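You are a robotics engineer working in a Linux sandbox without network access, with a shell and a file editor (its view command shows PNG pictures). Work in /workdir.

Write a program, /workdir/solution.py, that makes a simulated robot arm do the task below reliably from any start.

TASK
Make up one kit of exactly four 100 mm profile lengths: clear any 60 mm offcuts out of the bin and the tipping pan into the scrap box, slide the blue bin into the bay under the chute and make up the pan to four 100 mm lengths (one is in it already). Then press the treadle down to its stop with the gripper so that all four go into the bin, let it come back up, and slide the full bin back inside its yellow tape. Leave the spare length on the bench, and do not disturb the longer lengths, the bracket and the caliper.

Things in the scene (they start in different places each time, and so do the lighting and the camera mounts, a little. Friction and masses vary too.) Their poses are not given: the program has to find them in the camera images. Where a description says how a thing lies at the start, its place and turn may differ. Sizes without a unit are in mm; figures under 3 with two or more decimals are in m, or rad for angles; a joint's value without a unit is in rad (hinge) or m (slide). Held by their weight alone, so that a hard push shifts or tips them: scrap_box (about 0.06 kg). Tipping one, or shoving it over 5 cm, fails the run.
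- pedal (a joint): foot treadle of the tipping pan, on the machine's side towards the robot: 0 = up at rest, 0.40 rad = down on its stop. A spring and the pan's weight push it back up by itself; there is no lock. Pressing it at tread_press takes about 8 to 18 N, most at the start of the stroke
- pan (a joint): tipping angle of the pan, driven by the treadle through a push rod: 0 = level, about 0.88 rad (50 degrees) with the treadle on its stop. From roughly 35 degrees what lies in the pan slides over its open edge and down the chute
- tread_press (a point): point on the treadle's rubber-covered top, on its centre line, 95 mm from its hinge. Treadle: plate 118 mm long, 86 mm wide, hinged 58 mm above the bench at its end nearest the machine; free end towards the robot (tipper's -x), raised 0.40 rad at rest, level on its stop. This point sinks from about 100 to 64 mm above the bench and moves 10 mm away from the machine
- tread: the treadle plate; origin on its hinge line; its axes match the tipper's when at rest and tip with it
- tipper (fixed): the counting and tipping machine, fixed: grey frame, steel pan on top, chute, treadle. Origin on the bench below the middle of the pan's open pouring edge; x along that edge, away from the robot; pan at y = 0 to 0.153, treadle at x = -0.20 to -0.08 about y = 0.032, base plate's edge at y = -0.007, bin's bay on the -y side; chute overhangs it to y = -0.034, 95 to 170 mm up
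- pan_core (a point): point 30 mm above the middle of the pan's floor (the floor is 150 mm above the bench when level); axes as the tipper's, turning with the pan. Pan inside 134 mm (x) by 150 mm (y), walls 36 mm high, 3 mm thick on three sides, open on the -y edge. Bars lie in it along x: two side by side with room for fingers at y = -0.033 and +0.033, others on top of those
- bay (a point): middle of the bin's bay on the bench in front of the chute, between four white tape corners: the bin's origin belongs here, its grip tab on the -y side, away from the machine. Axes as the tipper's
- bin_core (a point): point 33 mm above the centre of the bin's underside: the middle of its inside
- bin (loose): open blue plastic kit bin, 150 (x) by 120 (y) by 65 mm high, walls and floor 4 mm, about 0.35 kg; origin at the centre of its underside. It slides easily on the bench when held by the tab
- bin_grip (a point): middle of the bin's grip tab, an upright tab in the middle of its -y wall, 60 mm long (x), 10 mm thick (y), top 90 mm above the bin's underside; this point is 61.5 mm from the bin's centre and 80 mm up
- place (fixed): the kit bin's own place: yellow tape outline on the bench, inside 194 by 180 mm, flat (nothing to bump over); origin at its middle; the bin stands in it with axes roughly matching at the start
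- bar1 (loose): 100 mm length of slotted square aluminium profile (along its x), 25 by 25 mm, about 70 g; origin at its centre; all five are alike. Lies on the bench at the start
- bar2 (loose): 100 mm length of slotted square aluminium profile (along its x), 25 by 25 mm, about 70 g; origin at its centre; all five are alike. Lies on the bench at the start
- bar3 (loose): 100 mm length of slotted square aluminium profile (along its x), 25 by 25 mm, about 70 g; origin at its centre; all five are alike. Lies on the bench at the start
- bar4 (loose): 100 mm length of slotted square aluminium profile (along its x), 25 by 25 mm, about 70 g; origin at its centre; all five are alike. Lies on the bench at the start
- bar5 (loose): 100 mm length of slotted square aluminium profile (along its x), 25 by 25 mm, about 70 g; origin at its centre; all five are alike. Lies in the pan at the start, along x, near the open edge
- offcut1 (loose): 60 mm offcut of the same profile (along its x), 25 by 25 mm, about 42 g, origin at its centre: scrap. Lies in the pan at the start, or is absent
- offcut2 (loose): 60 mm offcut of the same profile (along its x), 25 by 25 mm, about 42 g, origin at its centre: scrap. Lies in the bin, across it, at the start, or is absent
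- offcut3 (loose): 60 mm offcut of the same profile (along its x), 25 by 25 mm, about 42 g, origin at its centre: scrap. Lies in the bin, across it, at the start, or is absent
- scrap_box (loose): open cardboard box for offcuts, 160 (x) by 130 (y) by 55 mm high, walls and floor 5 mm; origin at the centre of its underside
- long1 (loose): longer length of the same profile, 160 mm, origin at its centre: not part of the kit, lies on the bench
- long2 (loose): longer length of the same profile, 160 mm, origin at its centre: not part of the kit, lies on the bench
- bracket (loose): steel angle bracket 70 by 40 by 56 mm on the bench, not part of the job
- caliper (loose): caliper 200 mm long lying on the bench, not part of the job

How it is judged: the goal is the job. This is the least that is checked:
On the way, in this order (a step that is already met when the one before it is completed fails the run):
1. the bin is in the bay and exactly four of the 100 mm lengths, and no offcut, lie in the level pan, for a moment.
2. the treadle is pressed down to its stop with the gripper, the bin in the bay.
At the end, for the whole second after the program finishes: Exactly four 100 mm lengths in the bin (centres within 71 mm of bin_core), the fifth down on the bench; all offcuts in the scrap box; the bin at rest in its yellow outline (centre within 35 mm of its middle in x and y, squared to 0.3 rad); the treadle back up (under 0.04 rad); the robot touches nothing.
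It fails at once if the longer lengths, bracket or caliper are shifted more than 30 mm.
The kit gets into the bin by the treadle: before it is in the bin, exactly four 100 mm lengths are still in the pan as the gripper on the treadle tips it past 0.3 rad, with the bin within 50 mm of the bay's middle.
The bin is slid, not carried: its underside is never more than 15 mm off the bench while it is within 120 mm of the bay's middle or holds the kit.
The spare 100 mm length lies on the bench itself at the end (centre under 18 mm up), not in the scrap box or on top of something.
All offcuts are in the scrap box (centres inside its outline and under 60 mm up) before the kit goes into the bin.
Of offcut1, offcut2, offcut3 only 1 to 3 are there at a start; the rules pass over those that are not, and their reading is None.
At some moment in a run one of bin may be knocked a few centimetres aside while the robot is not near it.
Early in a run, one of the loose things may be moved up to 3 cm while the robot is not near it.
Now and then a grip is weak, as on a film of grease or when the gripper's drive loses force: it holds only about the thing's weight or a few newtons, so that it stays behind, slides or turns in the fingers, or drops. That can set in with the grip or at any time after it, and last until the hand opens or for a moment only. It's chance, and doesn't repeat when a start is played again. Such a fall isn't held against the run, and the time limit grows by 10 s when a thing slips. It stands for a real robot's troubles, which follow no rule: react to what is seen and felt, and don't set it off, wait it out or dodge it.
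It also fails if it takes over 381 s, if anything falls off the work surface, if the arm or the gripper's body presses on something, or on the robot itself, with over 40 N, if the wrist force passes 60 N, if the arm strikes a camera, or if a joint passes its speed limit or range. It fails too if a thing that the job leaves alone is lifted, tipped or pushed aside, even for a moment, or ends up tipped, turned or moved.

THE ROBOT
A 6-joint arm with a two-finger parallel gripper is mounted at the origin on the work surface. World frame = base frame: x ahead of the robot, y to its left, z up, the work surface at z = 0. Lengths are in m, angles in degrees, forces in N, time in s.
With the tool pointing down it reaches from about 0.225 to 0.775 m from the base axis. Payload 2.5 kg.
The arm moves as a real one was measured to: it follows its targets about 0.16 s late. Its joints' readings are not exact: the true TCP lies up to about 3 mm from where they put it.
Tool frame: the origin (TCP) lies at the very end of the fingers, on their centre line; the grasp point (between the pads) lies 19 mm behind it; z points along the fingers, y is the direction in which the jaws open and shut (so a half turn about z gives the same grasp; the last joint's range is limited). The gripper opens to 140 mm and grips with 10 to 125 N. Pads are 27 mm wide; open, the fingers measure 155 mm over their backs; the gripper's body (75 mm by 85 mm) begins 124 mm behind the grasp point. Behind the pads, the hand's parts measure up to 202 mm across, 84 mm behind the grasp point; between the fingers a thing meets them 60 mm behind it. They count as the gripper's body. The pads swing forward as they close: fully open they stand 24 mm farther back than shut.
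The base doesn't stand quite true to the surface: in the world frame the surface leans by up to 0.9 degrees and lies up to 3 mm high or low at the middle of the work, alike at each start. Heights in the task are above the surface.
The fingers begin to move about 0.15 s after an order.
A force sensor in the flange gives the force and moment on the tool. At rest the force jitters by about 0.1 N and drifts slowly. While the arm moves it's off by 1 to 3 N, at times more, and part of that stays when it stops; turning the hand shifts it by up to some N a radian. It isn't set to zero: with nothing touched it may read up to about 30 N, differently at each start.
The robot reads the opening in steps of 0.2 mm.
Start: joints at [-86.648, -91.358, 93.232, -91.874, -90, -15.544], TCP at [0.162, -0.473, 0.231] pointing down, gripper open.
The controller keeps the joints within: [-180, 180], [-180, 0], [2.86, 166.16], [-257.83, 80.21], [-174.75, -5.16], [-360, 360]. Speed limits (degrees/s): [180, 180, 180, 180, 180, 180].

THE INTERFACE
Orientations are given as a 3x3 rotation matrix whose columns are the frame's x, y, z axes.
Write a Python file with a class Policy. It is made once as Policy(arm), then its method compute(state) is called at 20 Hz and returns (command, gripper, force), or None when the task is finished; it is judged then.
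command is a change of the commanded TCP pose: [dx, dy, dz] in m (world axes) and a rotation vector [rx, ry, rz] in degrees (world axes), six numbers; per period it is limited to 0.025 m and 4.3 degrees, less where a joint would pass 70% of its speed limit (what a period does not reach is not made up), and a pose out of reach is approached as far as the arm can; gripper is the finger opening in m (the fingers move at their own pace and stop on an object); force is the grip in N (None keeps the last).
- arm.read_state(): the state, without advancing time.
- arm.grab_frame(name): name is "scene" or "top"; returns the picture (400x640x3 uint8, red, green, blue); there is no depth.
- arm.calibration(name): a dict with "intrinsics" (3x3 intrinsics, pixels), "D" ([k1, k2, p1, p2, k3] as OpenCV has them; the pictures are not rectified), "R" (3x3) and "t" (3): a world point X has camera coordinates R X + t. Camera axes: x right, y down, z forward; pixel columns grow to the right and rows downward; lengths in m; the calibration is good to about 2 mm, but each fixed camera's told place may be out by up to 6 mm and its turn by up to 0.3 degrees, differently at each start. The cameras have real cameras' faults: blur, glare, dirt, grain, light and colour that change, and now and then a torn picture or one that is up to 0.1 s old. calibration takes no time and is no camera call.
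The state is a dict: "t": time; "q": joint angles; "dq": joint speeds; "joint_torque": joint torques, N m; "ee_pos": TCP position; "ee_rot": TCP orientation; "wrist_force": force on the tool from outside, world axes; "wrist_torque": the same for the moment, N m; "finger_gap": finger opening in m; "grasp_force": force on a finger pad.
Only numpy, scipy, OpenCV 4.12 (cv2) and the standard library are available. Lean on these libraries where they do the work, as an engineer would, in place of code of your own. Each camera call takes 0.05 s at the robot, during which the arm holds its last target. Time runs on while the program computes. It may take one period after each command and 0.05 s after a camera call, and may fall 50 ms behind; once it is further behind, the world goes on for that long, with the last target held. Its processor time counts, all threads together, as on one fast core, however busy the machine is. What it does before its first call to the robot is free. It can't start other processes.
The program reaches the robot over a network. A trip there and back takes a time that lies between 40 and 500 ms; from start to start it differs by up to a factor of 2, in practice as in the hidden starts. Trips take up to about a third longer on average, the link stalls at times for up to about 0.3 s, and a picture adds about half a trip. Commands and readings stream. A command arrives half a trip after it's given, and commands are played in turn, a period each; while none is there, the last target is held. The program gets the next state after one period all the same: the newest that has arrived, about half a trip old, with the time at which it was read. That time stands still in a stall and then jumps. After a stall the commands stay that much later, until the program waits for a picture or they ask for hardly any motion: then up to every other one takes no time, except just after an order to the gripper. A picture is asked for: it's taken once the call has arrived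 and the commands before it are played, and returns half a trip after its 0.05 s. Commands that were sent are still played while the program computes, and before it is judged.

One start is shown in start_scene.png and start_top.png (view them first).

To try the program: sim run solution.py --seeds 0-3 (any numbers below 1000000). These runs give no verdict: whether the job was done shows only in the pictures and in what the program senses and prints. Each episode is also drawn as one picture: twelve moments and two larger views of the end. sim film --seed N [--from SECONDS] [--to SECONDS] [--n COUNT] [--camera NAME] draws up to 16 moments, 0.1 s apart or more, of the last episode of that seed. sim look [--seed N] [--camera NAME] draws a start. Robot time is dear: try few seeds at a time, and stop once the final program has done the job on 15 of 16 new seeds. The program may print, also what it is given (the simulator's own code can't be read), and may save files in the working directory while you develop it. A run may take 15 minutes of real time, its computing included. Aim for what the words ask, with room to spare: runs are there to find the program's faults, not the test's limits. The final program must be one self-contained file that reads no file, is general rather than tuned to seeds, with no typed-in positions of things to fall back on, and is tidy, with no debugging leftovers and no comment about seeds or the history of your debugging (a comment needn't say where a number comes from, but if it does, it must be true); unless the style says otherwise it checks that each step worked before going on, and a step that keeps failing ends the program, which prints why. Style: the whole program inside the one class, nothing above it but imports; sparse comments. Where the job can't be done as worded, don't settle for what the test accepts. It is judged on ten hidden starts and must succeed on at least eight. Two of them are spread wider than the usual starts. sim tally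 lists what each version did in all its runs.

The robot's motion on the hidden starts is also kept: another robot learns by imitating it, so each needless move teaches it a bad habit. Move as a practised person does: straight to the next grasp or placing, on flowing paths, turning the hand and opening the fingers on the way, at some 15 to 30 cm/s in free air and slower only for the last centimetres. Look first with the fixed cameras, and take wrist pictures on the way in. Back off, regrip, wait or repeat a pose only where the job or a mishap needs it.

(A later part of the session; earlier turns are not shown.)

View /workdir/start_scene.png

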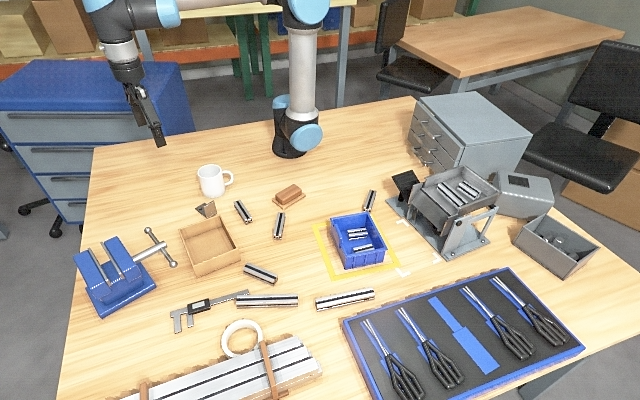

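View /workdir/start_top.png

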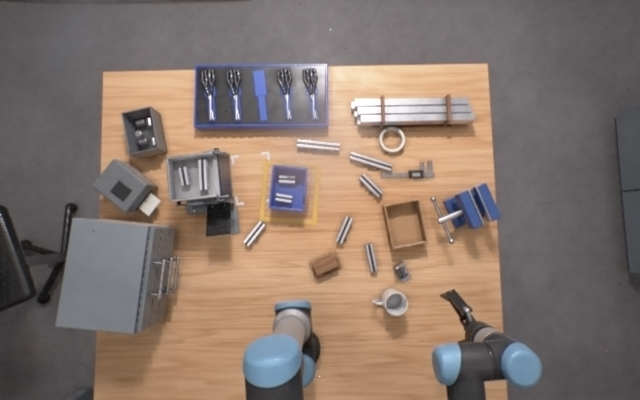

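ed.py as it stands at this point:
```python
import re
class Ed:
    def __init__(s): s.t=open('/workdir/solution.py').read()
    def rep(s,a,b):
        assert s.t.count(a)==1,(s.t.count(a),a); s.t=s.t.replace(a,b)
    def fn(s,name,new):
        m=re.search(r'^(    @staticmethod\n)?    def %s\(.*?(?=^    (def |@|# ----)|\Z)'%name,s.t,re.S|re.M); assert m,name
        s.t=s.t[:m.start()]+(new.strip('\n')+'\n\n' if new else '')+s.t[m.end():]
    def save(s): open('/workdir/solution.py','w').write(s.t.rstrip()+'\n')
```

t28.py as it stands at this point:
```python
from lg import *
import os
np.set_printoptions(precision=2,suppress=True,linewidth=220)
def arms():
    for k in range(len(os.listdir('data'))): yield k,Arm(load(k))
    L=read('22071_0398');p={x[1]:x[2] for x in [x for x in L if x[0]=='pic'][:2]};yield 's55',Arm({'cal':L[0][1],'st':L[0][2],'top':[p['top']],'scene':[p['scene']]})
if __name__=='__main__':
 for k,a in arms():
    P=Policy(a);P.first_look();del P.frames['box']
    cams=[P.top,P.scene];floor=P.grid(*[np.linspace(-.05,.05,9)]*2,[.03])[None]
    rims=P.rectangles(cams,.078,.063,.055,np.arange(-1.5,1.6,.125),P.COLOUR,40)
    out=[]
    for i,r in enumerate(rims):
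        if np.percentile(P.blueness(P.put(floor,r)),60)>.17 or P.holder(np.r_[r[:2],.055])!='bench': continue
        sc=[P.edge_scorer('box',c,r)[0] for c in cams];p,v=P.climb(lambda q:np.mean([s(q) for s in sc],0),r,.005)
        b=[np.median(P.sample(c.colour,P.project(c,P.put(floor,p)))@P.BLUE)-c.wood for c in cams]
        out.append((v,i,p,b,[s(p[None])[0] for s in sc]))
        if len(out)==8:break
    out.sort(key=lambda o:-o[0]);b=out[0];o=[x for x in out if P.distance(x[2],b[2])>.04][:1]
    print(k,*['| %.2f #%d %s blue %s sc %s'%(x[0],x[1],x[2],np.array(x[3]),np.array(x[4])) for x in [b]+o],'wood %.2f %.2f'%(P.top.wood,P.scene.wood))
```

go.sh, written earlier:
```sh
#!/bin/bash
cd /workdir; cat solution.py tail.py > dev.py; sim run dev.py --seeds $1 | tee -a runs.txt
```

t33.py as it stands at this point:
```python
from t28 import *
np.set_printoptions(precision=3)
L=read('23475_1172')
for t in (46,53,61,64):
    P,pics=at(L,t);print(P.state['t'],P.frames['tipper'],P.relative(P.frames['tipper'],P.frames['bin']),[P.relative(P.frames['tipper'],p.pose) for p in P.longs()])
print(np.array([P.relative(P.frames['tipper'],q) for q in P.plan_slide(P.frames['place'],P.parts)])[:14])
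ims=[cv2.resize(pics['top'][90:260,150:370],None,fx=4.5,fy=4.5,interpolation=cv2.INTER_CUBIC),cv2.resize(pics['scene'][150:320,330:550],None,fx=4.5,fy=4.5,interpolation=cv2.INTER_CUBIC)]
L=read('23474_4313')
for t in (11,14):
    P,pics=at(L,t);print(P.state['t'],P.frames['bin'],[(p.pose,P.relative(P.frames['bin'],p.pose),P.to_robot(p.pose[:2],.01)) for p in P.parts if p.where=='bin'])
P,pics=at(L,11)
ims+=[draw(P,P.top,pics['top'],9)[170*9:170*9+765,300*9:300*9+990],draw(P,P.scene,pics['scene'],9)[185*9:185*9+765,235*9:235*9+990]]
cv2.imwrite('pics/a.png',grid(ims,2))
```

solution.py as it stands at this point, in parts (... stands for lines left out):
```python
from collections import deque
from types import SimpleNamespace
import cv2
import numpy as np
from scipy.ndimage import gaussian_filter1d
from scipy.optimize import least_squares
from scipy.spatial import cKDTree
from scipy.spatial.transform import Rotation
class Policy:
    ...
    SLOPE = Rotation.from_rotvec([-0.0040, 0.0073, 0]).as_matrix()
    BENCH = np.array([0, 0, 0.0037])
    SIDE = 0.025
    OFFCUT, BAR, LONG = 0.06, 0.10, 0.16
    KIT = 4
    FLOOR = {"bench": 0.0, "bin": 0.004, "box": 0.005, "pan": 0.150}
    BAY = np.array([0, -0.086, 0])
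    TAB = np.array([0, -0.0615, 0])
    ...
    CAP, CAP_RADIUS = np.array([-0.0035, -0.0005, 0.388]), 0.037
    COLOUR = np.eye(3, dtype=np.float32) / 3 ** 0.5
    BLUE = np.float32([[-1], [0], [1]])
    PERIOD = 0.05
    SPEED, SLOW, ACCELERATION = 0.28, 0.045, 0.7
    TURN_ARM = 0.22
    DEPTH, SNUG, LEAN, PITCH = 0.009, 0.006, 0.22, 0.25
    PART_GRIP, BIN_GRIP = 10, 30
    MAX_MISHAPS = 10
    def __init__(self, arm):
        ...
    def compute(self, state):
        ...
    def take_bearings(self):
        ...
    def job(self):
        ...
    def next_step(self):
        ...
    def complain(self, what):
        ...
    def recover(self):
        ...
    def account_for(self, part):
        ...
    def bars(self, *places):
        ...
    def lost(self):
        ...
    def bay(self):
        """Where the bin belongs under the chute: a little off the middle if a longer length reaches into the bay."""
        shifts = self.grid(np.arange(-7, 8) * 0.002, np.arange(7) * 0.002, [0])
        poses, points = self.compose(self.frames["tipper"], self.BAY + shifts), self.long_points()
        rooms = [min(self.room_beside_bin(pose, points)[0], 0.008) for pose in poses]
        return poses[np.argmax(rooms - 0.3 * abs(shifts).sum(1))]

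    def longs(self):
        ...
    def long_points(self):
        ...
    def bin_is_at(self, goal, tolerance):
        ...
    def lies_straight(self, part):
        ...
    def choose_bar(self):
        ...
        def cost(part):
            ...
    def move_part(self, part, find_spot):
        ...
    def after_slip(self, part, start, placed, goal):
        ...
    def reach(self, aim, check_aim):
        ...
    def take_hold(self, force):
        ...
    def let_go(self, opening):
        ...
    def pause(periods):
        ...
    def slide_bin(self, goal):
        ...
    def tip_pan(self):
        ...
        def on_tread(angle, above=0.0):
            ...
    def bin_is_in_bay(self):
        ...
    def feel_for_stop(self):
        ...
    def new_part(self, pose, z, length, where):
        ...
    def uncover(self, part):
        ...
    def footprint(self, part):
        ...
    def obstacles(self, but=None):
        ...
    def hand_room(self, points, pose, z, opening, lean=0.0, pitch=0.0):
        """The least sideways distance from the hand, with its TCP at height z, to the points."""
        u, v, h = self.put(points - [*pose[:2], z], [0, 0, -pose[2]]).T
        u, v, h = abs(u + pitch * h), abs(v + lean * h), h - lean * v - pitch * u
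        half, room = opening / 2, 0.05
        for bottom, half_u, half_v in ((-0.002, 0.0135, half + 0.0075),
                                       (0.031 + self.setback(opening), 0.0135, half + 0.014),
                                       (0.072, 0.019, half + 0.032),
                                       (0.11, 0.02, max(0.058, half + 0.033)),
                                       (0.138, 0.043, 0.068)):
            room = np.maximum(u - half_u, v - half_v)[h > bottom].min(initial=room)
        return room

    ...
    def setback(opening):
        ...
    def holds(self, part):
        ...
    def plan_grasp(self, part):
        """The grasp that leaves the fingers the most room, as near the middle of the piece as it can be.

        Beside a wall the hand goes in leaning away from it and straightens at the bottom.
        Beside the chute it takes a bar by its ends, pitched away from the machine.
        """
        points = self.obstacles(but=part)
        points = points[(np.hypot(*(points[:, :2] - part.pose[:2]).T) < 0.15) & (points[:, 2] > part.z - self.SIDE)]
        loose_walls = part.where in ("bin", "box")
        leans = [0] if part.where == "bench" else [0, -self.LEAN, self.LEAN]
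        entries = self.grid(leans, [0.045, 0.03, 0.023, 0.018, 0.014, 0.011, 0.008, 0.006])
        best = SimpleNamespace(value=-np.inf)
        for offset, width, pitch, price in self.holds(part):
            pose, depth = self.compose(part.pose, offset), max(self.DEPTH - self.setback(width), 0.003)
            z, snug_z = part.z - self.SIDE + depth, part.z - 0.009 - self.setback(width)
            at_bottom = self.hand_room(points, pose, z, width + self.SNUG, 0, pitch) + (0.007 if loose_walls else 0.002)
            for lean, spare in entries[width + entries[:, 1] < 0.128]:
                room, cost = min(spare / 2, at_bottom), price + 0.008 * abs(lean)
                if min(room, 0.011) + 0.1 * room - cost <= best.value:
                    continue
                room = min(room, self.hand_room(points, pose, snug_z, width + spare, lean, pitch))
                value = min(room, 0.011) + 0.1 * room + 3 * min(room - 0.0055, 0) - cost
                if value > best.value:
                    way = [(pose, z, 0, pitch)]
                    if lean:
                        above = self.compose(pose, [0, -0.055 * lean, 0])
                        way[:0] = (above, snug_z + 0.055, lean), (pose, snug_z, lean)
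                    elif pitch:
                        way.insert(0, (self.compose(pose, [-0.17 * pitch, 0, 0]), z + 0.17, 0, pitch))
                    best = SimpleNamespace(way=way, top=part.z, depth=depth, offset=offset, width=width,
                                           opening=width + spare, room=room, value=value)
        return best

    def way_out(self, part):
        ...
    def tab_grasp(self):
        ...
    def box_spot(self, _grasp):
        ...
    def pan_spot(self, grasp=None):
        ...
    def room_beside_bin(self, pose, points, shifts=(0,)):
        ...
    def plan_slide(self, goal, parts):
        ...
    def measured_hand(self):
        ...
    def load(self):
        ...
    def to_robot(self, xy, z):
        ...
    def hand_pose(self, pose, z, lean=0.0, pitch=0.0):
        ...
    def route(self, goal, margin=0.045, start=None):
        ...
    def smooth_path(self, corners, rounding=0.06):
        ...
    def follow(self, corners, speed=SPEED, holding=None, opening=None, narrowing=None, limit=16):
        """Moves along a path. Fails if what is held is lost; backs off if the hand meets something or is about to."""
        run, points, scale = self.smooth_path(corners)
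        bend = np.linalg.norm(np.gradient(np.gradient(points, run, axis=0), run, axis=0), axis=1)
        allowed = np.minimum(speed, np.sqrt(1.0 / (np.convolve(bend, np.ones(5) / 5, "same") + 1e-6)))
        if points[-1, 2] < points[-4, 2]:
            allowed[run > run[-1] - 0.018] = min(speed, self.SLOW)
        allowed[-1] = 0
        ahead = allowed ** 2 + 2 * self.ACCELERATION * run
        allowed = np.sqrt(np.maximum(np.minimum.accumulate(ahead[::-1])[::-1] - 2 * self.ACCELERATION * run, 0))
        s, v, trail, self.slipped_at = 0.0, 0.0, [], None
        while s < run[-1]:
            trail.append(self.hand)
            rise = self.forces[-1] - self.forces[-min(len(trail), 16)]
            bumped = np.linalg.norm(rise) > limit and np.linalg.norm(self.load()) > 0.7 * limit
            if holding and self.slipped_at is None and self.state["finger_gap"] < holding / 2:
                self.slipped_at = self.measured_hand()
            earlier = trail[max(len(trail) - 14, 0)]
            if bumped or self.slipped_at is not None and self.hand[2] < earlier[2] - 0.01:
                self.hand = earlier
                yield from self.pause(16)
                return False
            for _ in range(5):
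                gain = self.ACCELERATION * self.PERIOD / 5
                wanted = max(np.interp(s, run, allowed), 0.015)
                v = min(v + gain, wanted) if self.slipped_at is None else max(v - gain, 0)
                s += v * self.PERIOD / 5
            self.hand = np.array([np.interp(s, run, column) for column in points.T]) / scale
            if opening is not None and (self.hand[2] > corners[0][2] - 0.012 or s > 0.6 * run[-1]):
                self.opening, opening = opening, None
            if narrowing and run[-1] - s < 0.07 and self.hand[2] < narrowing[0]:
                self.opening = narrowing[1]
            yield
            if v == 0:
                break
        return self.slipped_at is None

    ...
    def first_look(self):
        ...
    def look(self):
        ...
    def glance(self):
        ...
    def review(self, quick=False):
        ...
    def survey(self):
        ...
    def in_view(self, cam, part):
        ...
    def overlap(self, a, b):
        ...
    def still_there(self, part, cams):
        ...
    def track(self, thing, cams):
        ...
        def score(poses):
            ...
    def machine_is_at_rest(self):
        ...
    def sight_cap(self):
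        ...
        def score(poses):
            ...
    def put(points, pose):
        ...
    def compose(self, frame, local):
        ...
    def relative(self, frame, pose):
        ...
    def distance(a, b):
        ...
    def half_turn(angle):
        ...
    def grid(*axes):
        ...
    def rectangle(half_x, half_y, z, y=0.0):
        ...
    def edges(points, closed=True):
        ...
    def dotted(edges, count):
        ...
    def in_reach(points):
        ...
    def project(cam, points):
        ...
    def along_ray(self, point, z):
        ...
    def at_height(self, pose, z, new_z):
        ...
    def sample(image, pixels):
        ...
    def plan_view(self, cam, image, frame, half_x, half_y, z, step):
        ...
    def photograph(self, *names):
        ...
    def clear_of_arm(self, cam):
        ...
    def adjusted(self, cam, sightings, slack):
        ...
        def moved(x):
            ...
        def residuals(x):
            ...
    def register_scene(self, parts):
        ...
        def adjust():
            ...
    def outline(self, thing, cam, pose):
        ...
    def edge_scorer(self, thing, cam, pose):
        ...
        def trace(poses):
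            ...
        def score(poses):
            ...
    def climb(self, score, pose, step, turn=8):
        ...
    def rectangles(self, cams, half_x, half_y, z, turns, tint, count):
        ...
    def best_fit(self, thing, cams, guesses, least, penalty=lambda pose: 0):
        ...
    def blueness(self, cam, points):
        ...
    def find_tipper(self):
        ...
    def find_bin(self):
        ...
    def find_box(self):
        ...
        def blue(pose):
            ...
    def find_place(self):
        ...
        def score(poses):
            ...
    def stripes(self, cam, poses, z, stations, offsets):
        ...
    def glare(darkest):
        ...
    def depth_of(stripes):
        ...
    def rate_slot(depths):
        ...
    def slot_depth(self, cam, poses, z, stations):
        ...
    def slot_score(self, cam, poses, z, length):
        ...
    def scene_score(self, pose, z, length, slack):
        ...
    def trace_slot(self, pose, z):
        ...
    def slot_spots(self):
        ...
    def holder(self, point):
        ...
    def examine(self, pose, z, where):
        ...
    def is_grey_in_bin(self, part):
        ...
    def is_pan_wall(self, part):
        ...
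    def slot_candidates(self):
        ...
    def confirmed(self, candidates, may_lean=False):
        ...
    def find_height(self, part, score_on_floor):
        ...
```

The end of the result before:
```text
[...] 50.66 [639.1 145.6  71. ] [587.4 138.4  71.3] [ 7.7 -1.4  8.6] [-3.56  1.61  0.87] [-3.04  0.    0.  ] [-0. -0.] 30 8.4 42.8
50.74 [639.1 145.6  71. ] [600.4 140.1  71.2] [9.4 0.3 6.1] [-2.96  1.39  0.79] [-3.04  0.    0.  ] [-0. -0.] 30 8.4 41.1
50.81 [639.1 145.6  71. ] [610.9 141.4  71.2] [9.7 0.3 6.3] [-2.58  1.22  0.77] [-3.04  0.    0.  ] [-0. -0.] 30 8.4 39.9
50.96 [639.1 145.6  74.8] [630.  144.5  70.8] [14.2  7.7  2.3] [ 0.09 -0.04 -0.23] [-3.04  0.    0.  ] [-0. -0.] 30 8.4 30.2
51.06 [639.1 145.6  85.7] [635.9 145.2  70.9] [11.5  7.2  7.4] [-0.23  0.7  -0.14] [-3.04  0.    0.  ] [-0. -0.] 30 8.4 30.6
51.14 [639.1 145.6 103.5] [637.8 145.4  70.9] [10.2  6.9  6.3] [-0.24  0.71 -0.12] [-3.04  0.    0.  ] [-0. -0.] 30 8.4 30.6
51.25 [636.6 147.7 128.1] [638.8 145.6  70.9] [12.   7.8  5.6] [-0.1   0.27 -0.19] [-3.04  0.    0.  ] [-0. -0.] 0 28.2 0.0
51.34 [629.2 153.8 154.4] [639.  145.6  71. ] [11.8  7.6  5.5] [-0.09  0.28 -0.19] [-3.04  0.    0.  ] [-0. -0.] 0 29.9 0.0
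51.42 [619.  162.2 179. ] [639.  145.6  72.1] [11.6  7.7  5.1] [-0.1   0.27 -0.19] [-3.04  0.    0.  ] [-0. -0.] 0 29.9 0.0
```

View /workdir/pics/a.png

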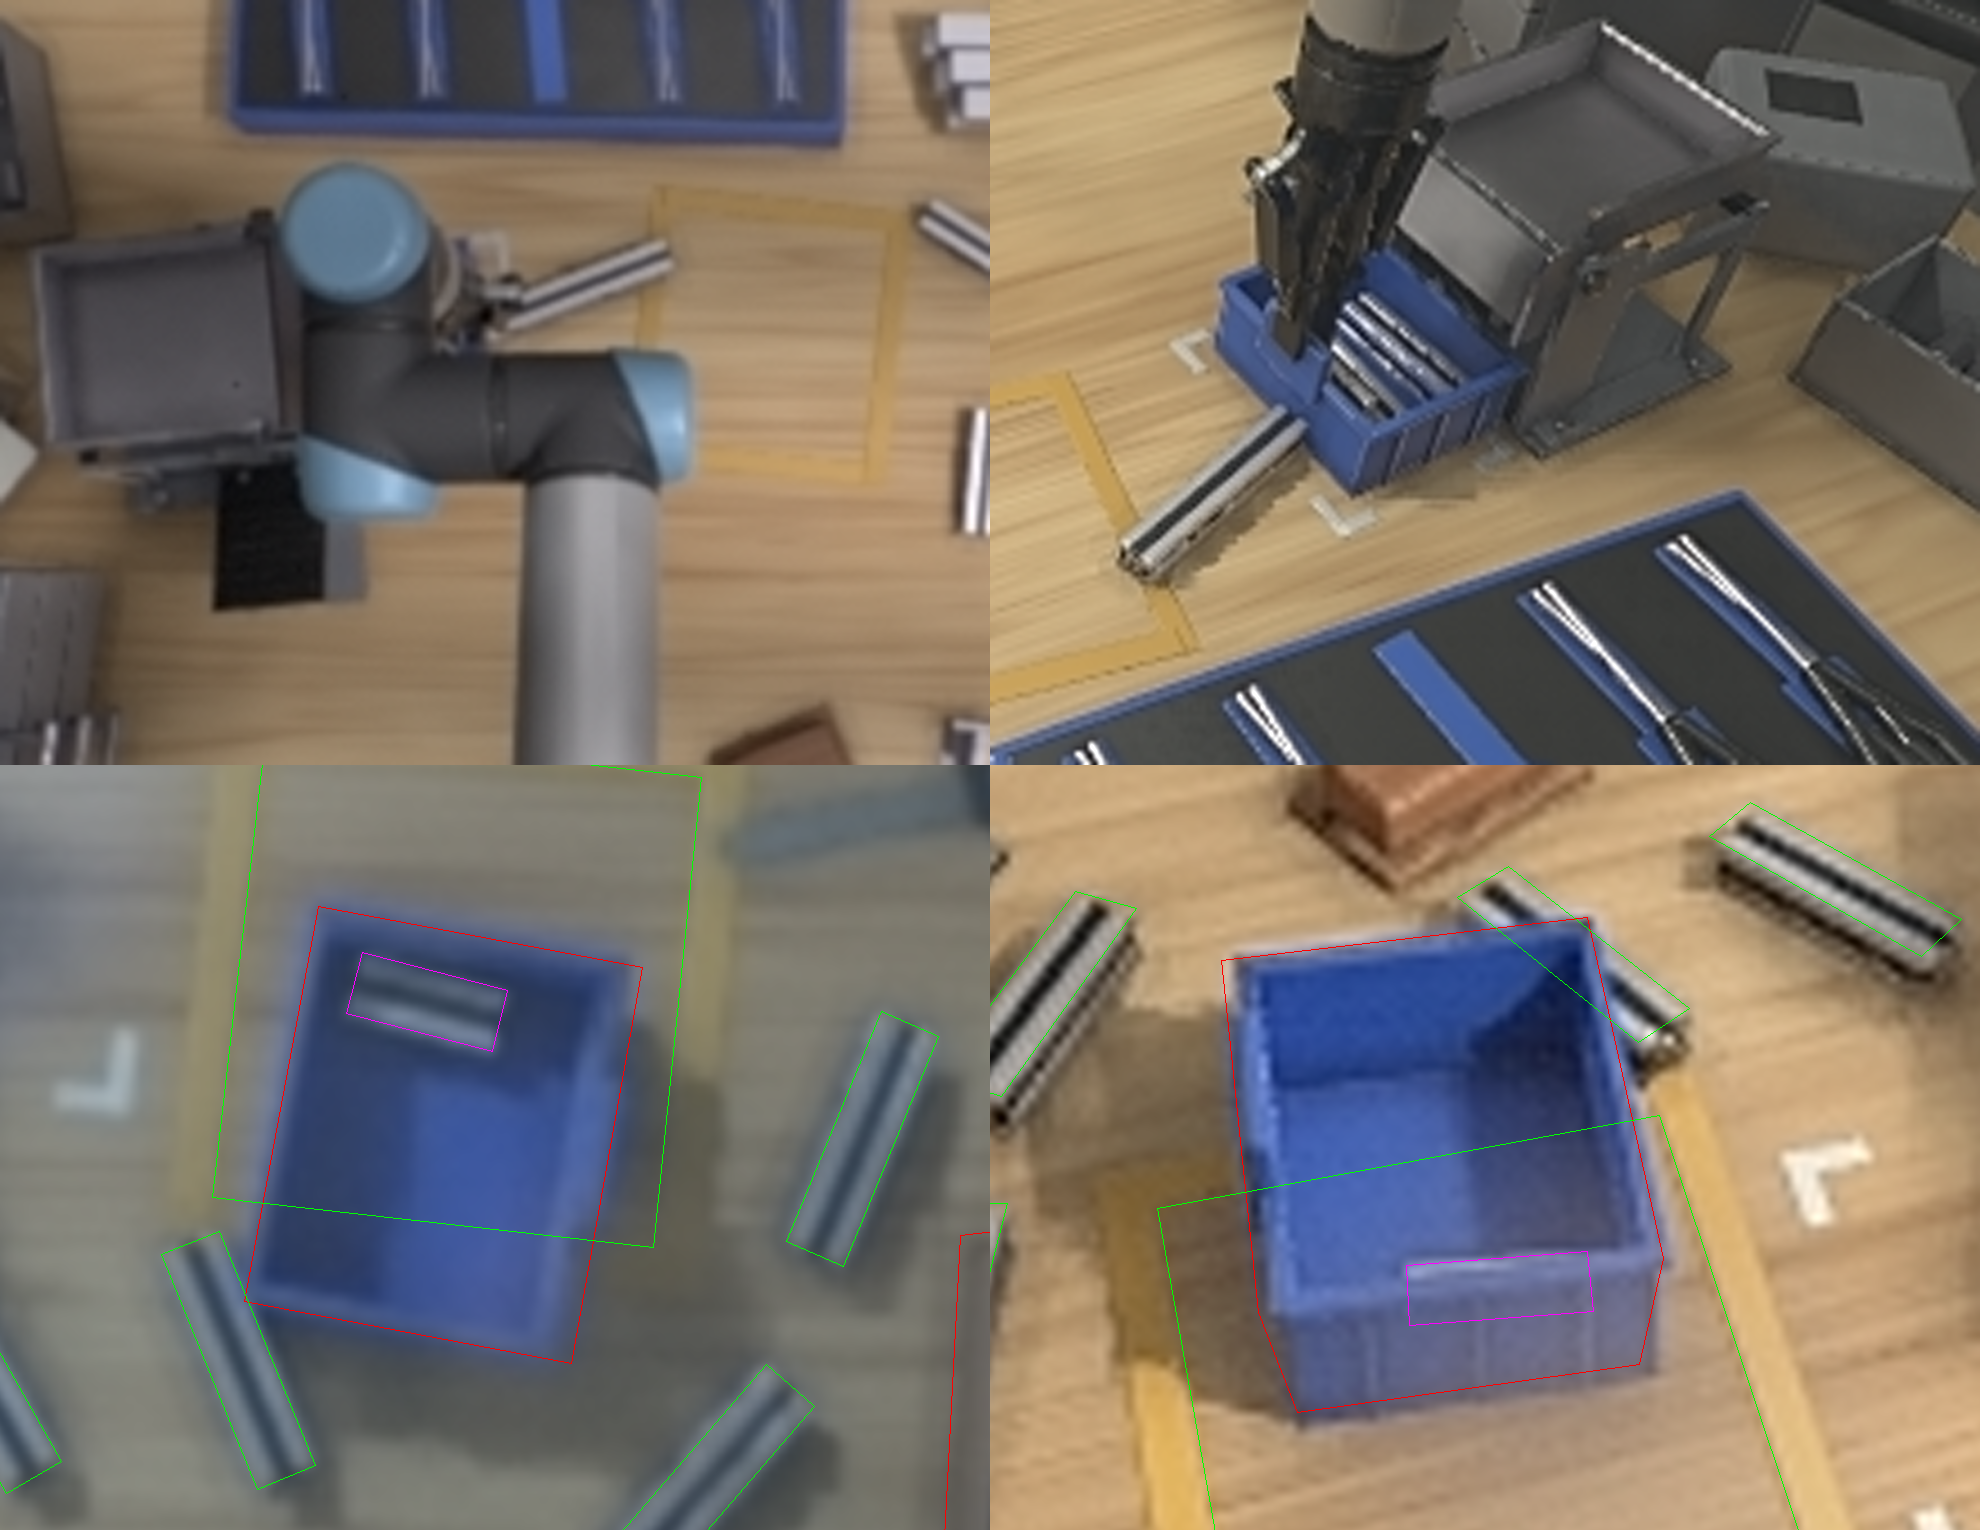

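```bash
cd /workdir && sim film --seed 72 --from 15.7 --to 16.1 --n 4 --camera scene; sim film --seed 72 --from 15.7 --to 16.1 --n 4 --camera top; sim film --help
```

```text
picture: /workdir/pics/part_7_72.png
picture: /workdir/pics/part_8_72.png
usage: sim film [-h] [--seed SEED] [--from START] [--to STOP] [--n N]
                [--camera CAMERA]

options:
  -h, --help       show this help message and exit
  --seed SEED
  --from START
  --to STOP
  --n N
  --camera CAMERA
```

```bash
cd /workdir && python3 -c "
import cv2,numpy as np
a=cv2.imread('pics/part_7_72.png');print(a.shape)
h,w=a.shape[0]//2,a.shape[1]//2
ims=[cv2.resize(a[i*h:(i+1)*h,j*w:(j+1)*w][int(h*.38):int(h*.68),int(w*.36):int(w*.54)],None,fx=5,fy=5,interpolation=cv2.INTER_CUBIC) for i in(0,1) for j in (0,1)]
cv2.imwrite('pics/a.png',np.hstack(ims))"
```

View /workdir/pics/a.png

```text
(900, 1200, 3)
```

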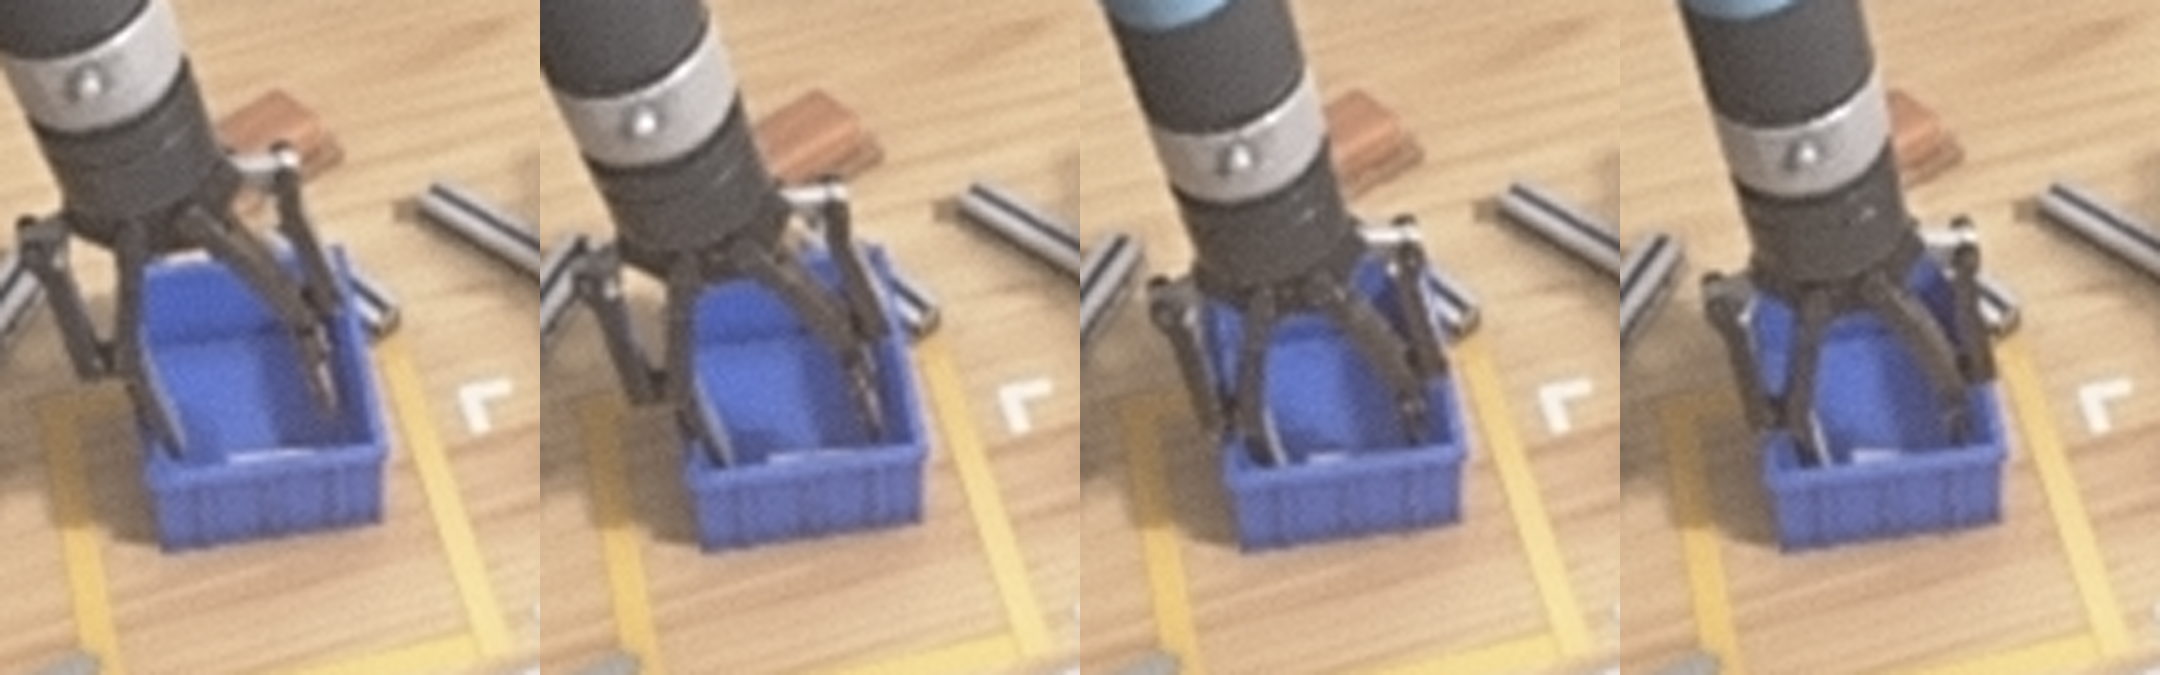

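```bash
cd /workdir && export OPENBLAS_NUM_THREADS=1 && cat > e36.py <<'EOF'
from ed import Ed
e=Ed()
e.rep("np.arange(7) * 0.002, [0])","np.arange(4) * 0.002, [0])")
e.rep("(0.072, 0.019, half + 0.032),","(0.058 + self.setback(opening), 0.019, half + 0.034),")
e.rep('leans = [0] if part.where == "bench" else [0, -self.LEAN, self.LEAN]','leans = [0] if part.where == "bench" else self.LEAN * np.array([0, -0.6, 0.6, -1, 1])')
e.rep("allowed[run > run[-1] - 0.018] = min(speed, self.SLOW)","allowed[np.linalg.norm((points - points[-1])[:, :3], axis=1) < 0.018] = min(speed, self.SLOW)")
e.save()
EOF
python3 e36.py; cat > t34.py <<'EOF'
from t28 import *
import importlib.util
sp=importlib.util.spec_from_file_location('o','keep_v14.py');O=importlib.util.module_from_spec(sp);sp.loader.exec_module(O)
def g(P,p): 
    t=time.time();r=P.plan_grasp(p);return 'room %.1f'%(r.room*1e3),np.array(r.offset)*[1e3,1e3,1],round(r.opening*1e3),[float(x) for x in r.way[0][2:]],round(time.time()-t,3)
P,_=at(read('23474_4313'),11);print([g(P,p) for p in P.parts if p.where=='bin'])
for k,a in list(arms())[::2]:
    P=Policy(a);P.first_look();Q=O.Policy(a);Q.frames,Q.parts=P.frames,P.parts
    for p in P.parts:
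        if p.length<.15:
            x,y=g(P,p),g(Q,p)
            if x[0]!=y[0] or x[3]!=y[3]: print(k,p.where,*x,'<-',*y)
EOF
python3 t34.py
```

```text
[('room 2.3', array([0.  , 0.  , 1.65]), 66, [-0.132], 0.055)]
2 pan room 11.5 [0. 0. 0.] 48 [0.132] 0.005 <- room 11.5 [0. 0. 0.] 48 [0.22] 0.004
2 bench room 12.2 [0. 0. 0.] 55 [0.0, 0.0] 0.003 <- room 14.0 [0. 0. 0.] 55 [0.0, 0.0] 0.003
4 bench room 13.0 [0. 0. 0.] 55 [0.0, 0.0] 0.004 <- room 14.6 [0. 0. 0.] 55 [0.0, 0.0] 0.003
4 bench room 15.8 [0. 0. 0.] 70 [0.0, 0.0] 0.003 <- room 17.8 [0. 0. 0.] 70 [0.0, 0.0] 0.003
14 bench room 8.8 [0. 0. 0.] 43 [0.0, 0.0] 0.005 <- room 9.0 [0. 0. 0.] 43 [0.0, 0.0] 0.005
24 bench room 9.0 [0. 0. 0.] 43 [0.0, 0.0] 0.003 <- room 10.7 [0. 0. 0.] 48 [0.0, 0.0] 0.003
24 bench room 22.0 [0. 0. 0.] 70 [0.0, 0.0] 0.003 <- room 22.3 [0. 0. 0.] 70 [0.0, 0.0] 0.003
26 bench room 16.4 [0. 0. 0.] 70 [0.0, 0.0] 0.003 <- room 17.6 [0. 0. 0.] 70 [0.0, 0.0] 0.004
32 pan room 10.7 [0. 0. 0.] 48 [0.132] 0.004 <- room 11.5 [0. 0. 0.] 48 [0.22] 0.003
42 bench room 8.9 [0. 0. 0.] 43 [0.0, 0.0] 0.006 <- room 9.0 [0. 0. 0.] 43 [0.0, 0.0] 0.005
50 bench room 19.8 [0. 0. 0.] 70 [0.0, 0.0] 0.004 <- room 20.8 [0. 0. 0.] 70 [0.0, 0.0] 0.004
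54 pan room 11.5 [0. 0. 0.] 48 [-0.132] 0.008 <- room 11.5 [0. 0. 0.] 48 [-0.22] 0.008
60 bench room 16.6 [0. 0. 0.] 70 [0.0, 0.0] 0.003 <- room 17.6 [0. 0. 0.] 70 [0.0, 0.0] 0.003
62 bench room 15.0 [0. 0. 0.] 55 [0.0, 0.0] 0.003 <- room 15.3 [0. 0. 0.] 70 [0.0, 0.0] 0.003
64 bench room 11.5 [0.   0.   1.57] 123 [0.0, 0.0] 0.004 <- room 6.4 [-16.   0.   0.] 39 [0.0, 0.0] 0.003
s55 bench room 15.4 [0. 0. 0.] 70 [0.0, 0.0] 0.003 <- room 15.9 [0. 0. 0.] 70 [0.0, 0.0] 0.003
```

```bash
cd /workdir && export OPENBLAS_NUM_THREADS=1 && ./go.sh 72,74,75,76 | grep -v "placed err"
```

```text
seed 72: stopped at 17.65 s: the force at the wrist passed 60 N (17.65 s, 2.04 s of it while the program computed)
  peaks (forces smoothed over 0.04 s; joint_speed as a share of its limit): {'wrist_N': 60.84, 'joint_speed': 0.26}
  printed:
    log /workdir/log/run_23768_4313.pkl
    0.7 move_part ('bin', 0.06, [0.537, -0.15, 1.455]) cal [-0.  0.]
      12.3 lost [('bench', 0.1, [0.425, -0.088, 0.406]), ('bin', 0.06, [0.61, -0.161, 1.372])]
      12.3 survey True bin60 box60 pan60 ben100 ben100 ben100 ben100 pan100 ben160 ben160
      12.3 bin moved [-58.   3. -50.]
      12.3 bin 0.06 [ 0.61  -0.161  1.372] [-41.  -0. -57.]
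    12.3 move_part ('bin', 0.06, [0.569, -0.161, 1.316]) cal [-5.9 -3.3]
seed 74: ran (93.03 s, 3.14 s of it while the program computed)
  peaks (forces smoothed over 0.04 s; joint_speed as a share of its limit): {'wrist_N': 24.43, 'joint_speed': 0.35}
  printed:
    log /workdir/log/run_23771_2497.pkl
    0.7 move_part ('bin', 0.06, [0.531, -0.013, 1.819]) cal [0. 0.]
    12.4 move_part ('bin', 0.06, [0.604, -0.014, 1.605]) cal [0.8 5.2]
      15.4 bin moved [-34.  14. -44.]
      15.4 bin 0.06 [ 0.604 -0.014  1.605] lost
      16.2 lost [('bin', 0.06, [0.604, -0.014, 1.605])]
      16.2 survey False bin60 box60 pan60 ben100 ben100 ben100 ben100 pan100 ben160 ben160
      16.2 bin 0.06 [ 0.604 -0.014  1.605] lost
    16.2 s: something was moved
      20.2 lost [('bin', 0.06, [0.604, -0.014, 1.605])]
      20.2 survey True bin60 box60 pan60 ben100 ben100 ben100 ben100 pan100 ben160 ben160
      20.2 bin 0.06 [ 0.604 -0.014  1.605] [-29.  10. -19.]
    20.2 move_part ('bin', 0.06, [0.575, -0.004, 1.586]) cal [0.9 5.2]
    31.0 move_part ('pan', 0.06, [0.605, 0.368, 0.05]) cal [1.  5.3]
    42.2 move_part ('bench', 0.1, [0.409, 0.147, 2.096]) cal [1.1 5. ]
    50.8 move_part ('bench', 0.1, [0.451, -0.142, 2.218]) cal [1.1 4.8]
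    59.5 move_part ('bench', 0.1, [0.647, -0.258, 1.125]) cal [1.4 4.3]
      64.0 pan 0.1 [0.599 0.364 0.031] [-5. -0.  9.]
    68.7 slide_bin  cal [1.3 4.2]
      73.1 pan 0.1 [0.602 0.305 0.072] [  4.  -3. -10.]
    75.2 tip_pan  cal [1.4 4.2]
        bay True [ -3.  -4. -32.]
        stop True 0.0605 2.7 17.0
    83.3 slide_bin  cal [1.4 4.2]
      91.2 lost []
      91.2 survey True box60 box60 box60^ ben100 ben160 ben160
        rest [0.95, 0.97]
    Done: the kit is in the bin and the bin is in its place.
seed 75: ran (83.49 s, 2.73 s of it while the program computed)
  peaks (forces smoothed over 0.04 s; joint_speed as a share of its limit): {'wrist_N': 24.81, 'joint_speed': 0.35}
  printed:
    log /workdir/log/run_23771_8126.pkl
    0.4 move_part ('bin', 0.06, [0.573, -0.163, 1.678]) cal [0. 0.]
    10.9 move_part ('bin', 0.06, [0.643, -0.142, 1.555]) cal [-2.8 -0.9]
      13.7 bin moved [ 23. -20.  12.]
      13.7 bin 0.06 [ 0.643 -0.142  1.555] lost
      14.2 lost [('bin', 0.06, [0.643, -0.142, 1.555])]
      14.2 survey False bin60 box60 pan60 ben100 ben100 ben100 ben100 pan100 ben160 ben160
      14.2 bin 0.06 [ 0.643 -0.142  1.555] lost
    14.2 s: something was moved
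      17.7 lost [('bin', 0.06, [0.643, -0.142, 1.555])]
      17.7 survey True bin60 box60 pan60 ben100 ben100 ben100 ben100 pan100 ben160 ben160
      17.7 bin 0.06 [ 0.643 -0.142  1.555] [ 18. -17.  16.]
    17.7 move_part ('bin', 0.06, [0.661, -0.159, 1.571]) cal [-2.5 -0.4]
    27.4 move_part ('pan', 0.06, [0.614, 0.227, 0.106]) cal [-2.7  0.1]
    37.5 move_part ('bench', 0.1, [0.499, -0.009, 2.92]) cal [-3.  1.]
    45.0 move_part ('bench', 0.1, [0.424, -0.077, 2.625]) cal [-2.5  1.5]
    52.3 move_part ('bench', 0.1, [0.43, -0.28, 1.007]) cal [-2.3  1.6]
    60.6 slide_bin  cal [-2.3  1.7]
      64.9 pan 0.1 [0.613 0.154 0.117] [-5.  1.  0.]
    67.2 tip_pan  cal [-2.4  1.7]
        bay True [-1.  1. -8.]
        stop True 0.0607 2.2 15.9
    74.7 slide_bin  cal [-2.4  1.7]
      81.8 lost []
      81.8 survey True box60 box60 box60^ ben100 ben160 ben160
        rest [0.99, 0.96]
    Done: the kit is in the bin and the bin is in its place.
seed 76: ran (68.56 s, 1.8 s of it while the program computed)
  peaks (forces smoothed over 0.04 s; joint_speed as a share of its limit): {'wrist_N': 27.12, 'joint_speed': 0.41}
  printed:
    log /workdir/log/run_23771_5827.pkl
    0.6 move_part ('bin', 0.06, [0.454, -0.145, 1.562]) cal [-0.  0.]
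    11.4 move_part ('pan', 0.1, [0.647, 0.234, 1.65]) cal [-2.3 -7.4]
      16.8 bin moved [ 35. -23.  24.]
    20.4 move_part ('bench', 0.1, [0.534, 0.01, 2.346]) cal [-1.3 -5.3]
    27.8 move_part ('bench', 0.1, [0.629, -0.151, 1.83]) cal [-0.5 -4.8]
    36.1 move_part ('bench', 0.1, [0.423, 0.012, 1.135]) cal [-0.5 -4.8]
    43.6 slide_bin  cal [ 0.2 -4.6]
    50.8 tip_pan  cal [ 0.2 -4.8]
        bay True [-2.  2.  0.]
        stop True 0.0607 2.4 17.6
    58.7 slide_bin  cal [ 0.2 -4.8]
      66.8 lost []
      66.8 survey True box60 ben100 ben160 ben160
        rest [0.99, 0.98]
    Done: the kit is in the bin and the bin is in its place.
seed 72 drawn, picture: /workdir/pics/film_131_72.png
seed 74 drawn, picture: /workdir/pics/film_131_74.png
seed 75 drawn, picture: /workdir/pics/film_131_75.png
seed 76 drawn, picture: /workdir/pics/film_131_76.png
4 run
```

```bash
cd /workdir && export OPENBLAS_NUM_THREADS=1 && python3 lg.py tr 23768_4313 16.2 17.7 1; sim film --seed 72 --from 17.3 --to 17.65 --n 4 --camera scene; python3 -c "
import cv2,numpy as np,glob,os
a=cv2.imread(max(glob.glob('pics/part_*_72.png'),key=os.path.getmtime))
h,w=a.shape[0]//2,a.shape[1]//2
ims=[cv2.resize(a[i*h:(i+1)*h,j*w:(j+1)*w][int(h*.45):int(h*.68),int(w*.38):int(w*.52)],None,fx=6,fy=6,interpolation=cv2.INTER_CUBIC) for i in(0,1) for j in (0,1)]
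cv2.imwrite('pics/a.png',np.hstack(ims))"
```

View /workdir/pics/a.png

View /workdir/pics/film_131_76.png

```text
16.22 [ 561.9 -171.1  112.2] [ 561.9 -171.2  114.1] [4.6 3.5 0.7] [-0.02  0.06 -0.12] [-0.18  0.02  0.  ] [-0.  0.] 66 66.0 0.0
16.26 [ 561.9 -171.1  110.1] [ 561.9 -171.2  114.1] [4.2 3.6 0.9] [-0.    0.05 -0.13] [-0.18  0.03  0.  ] [-0.  0.] 66 66.0 0.0
16.32 [ 561.9 -171.1  107.3] [ 561.9 -171.1  114. ] [4.4 3.4 1.2] [-0.02  0.04 -0.12] [-0.18  0.06  0.  ] [-0.  0.] 66 66.0 0.0
16.38 [ 561.9 -171.2  103.1] [ 561.9 -171.1  114. ] [4.5 3.3 1.1] [-0.01  0.05 -0.13] [-0.18  0.09  0.  ] [-0.  0.] 66 66.0 0.0
16.43 [ 561.8 -171.2   97.3] [ 561.9 -171.1  114. ] [4.2 3.2 1.1] [-0.02  0.07 -0.13] [-0.18  0.12  0.  ] [-0.  0.] 66 66.0 0.0
16.47 [ 561.8 -171.2   90.7] [ 561.9 -171.2  114. ] [4.2 3.3 1.1] [-0.    0.06 -0.14] [-0.18  0.13  0.  ] [0. 0.] 66 66.0 0.0
16.52 [ 561.8 -171.1   82.6] [ 561.9 -171.1  113.8] [4.2 3.7 1.1] [ 0.04  0.04 -0.1 ] [-0.18  0.13  0.  ] [0. 0.] 66 66.0 0.0
16.56 [ 561.9 -170.6   72.7] [ 561.9 -171.   113.5] [4.  3.9 1.4] [ 0.04  0.04 -0.12] [-0.18  0.13  0.  ] [0.   0.01] 66 66.0 0.0
16.61 [ 562.1 -169.6   61.3] [ 562.  -170.9  112.6] [4.6 3.4 2.6] [ 0.04  0.06 -0.12] [-0.18  0.13  0.  ] [0.   0.01] 66 66.0 0.0
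16.65 [ 562.3 -168.4   50.8] [ 562.  -170.9  111.3] [5.  3.5 1.8] [-0.03  0.06 -0.12] [-0.18  0.13  0.  ] [0.   0.02] 66 66.0 0.0
16.70 [ 562.5 -167.3   42. ] [ 562.  -170.9  109.3] [4.2 3.6 2.5] [-0.01  0.06 -0.12] [-0.18  0.13  0.  ] [0.01 0.04] 66 66.0 0.0
16.77 [ 562.6 -166.5   35.1] [ 562.  -171.   104.3] [4.6 2.2 2.9] [-0.16  0.1  -0.12] [-0.18  0.13  0.  ] [0.01 0.07] 66 66.0 0.0
16.82 [ 562.7 -165.8   30. ] [ 561.9 -171.2  100.5] [4.8 2.8 1.4] [-0.28  0.12 -0.12] [-0.18  0.13  0.  ] [0.02 0.09] 66 66.0 0.0
16.84 [ 562.8 -165.4   26.8] [ 561.8 -171.2   98.3] [4.5 2.8 0.9] [-0.3   0.15 -0.12] [-0.18  0.12  0.  ] [0.02 0.1 ] 66 66.0 0.0
16.93 [ 562.8 -165.2   24.7] [ 562.  -171.5   90. ] [3.8 3.  1.6] [-0.29  0.1  -0.11] [-0.18  0.12  0.  ] [0.02 0.12] 66 66.0 0.0
16.96 [ 562.8 -164.9   22.6] [ 562.1 -171.4   85.5] [4.2 3.2 3.1] [-0.29  0.13 -0.15] [-0.18  0.11  0.  ] [0.02 0.12] 66 66.0 0.0
17.02 [ 562.9 -164.7   20.7] [ 562.3 -170.9   75.8] [4.6 2.8 1.6] [-0.31  0.12 -0.12] [-0.18  0.11  0.  ] [0.02 0.12] 66 66.0 0.0
17.07 [ 562.9 -164.5   18.8] [ 562.4 -169.9   64.8] [3.8 2.7 1.1] [-0.27  0.09 -0.1 ] [-0.18  0.1   0.  ] [0.02 0.13] 66 66.0 0.0
17.12 [ 562.9 -164.4   17.2] [ 562.5 -168.9   55.5] [ 4.5  2.6 -0. ] [-0.29  0.13 -0.11] [-0.18  0.1   0.  ] [0.02 0.13] 66 66.0 0.0
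17.17 [ 563.  -164.2   15.7] [ 562.5 -168.2   48.4] [ 4.1  4.  -0.9] [-0.3   0.13 -0.12] [-0.18  0.09  0.  ] [0.02 0.13] 66 66.0 0.0
17.23 [ 563.  -164.1   14.6] [ 562.5 -167.1   40. ] [5.5 2.9 0.9] [-0.27  0.13 -0.12] [-0.18  0.08  0.  ] [0.02 0.13] 66 66.0 0.0
17.27 [ 563.  -164.1   13.7] [ 562.5 -166.4   34.5] [5.1 3.4 1.3] [-0.25  0.15 -0.12] [-0.18  0.07  0.  ] [0.02 0.12] 66 66.0 0.0
17.32 [ 563.  -164.1   13.1] [ 562.6 -165.9   30.3] [3.9 3.7 1. ] [-0.24  0.13 -0.13] [-0.18  0.06  0.  ] [0.02 0.12] 66 66.0 0.0
17.37 [ 563.  -164.1   12.6] [ 562.7 -165.5   27.5] [4.2 3.1 1.3] [-0.24  0.11 -0.11] [-0.18  0.05  0.  ] [0.02 0.12] 66 66.0 0.0
17.39 [ 563.  -164.1   12. ] [ 562.7 -165.4   26. ] [3.9 2.2 1.7] [-0.25  0.1  -0.1 ] [-0.18  0.04  0.  ] [0.02 0.12] 66 66.0 0.0
17.44 [ 563.  -164.1   11.5] [ 562.8 -165.1   23.5] [4.3 2.2 1.2] [-0.24  0.12 -0.1 ] [-0.18  0.03  0.  ] [0.02 0.11] 66 66.0 0.0
17.52 [ 562.7 -165.8   30. ] [ 563.3 -164.6   20.7] [-3.1  6.3 38.2] [3.5  2.18 0.44] [-0.18  0.13  0.  ] [0.02 0.1 ] 66 66.0 18.2
picture: /workdir/pics/part_9_72.png
```

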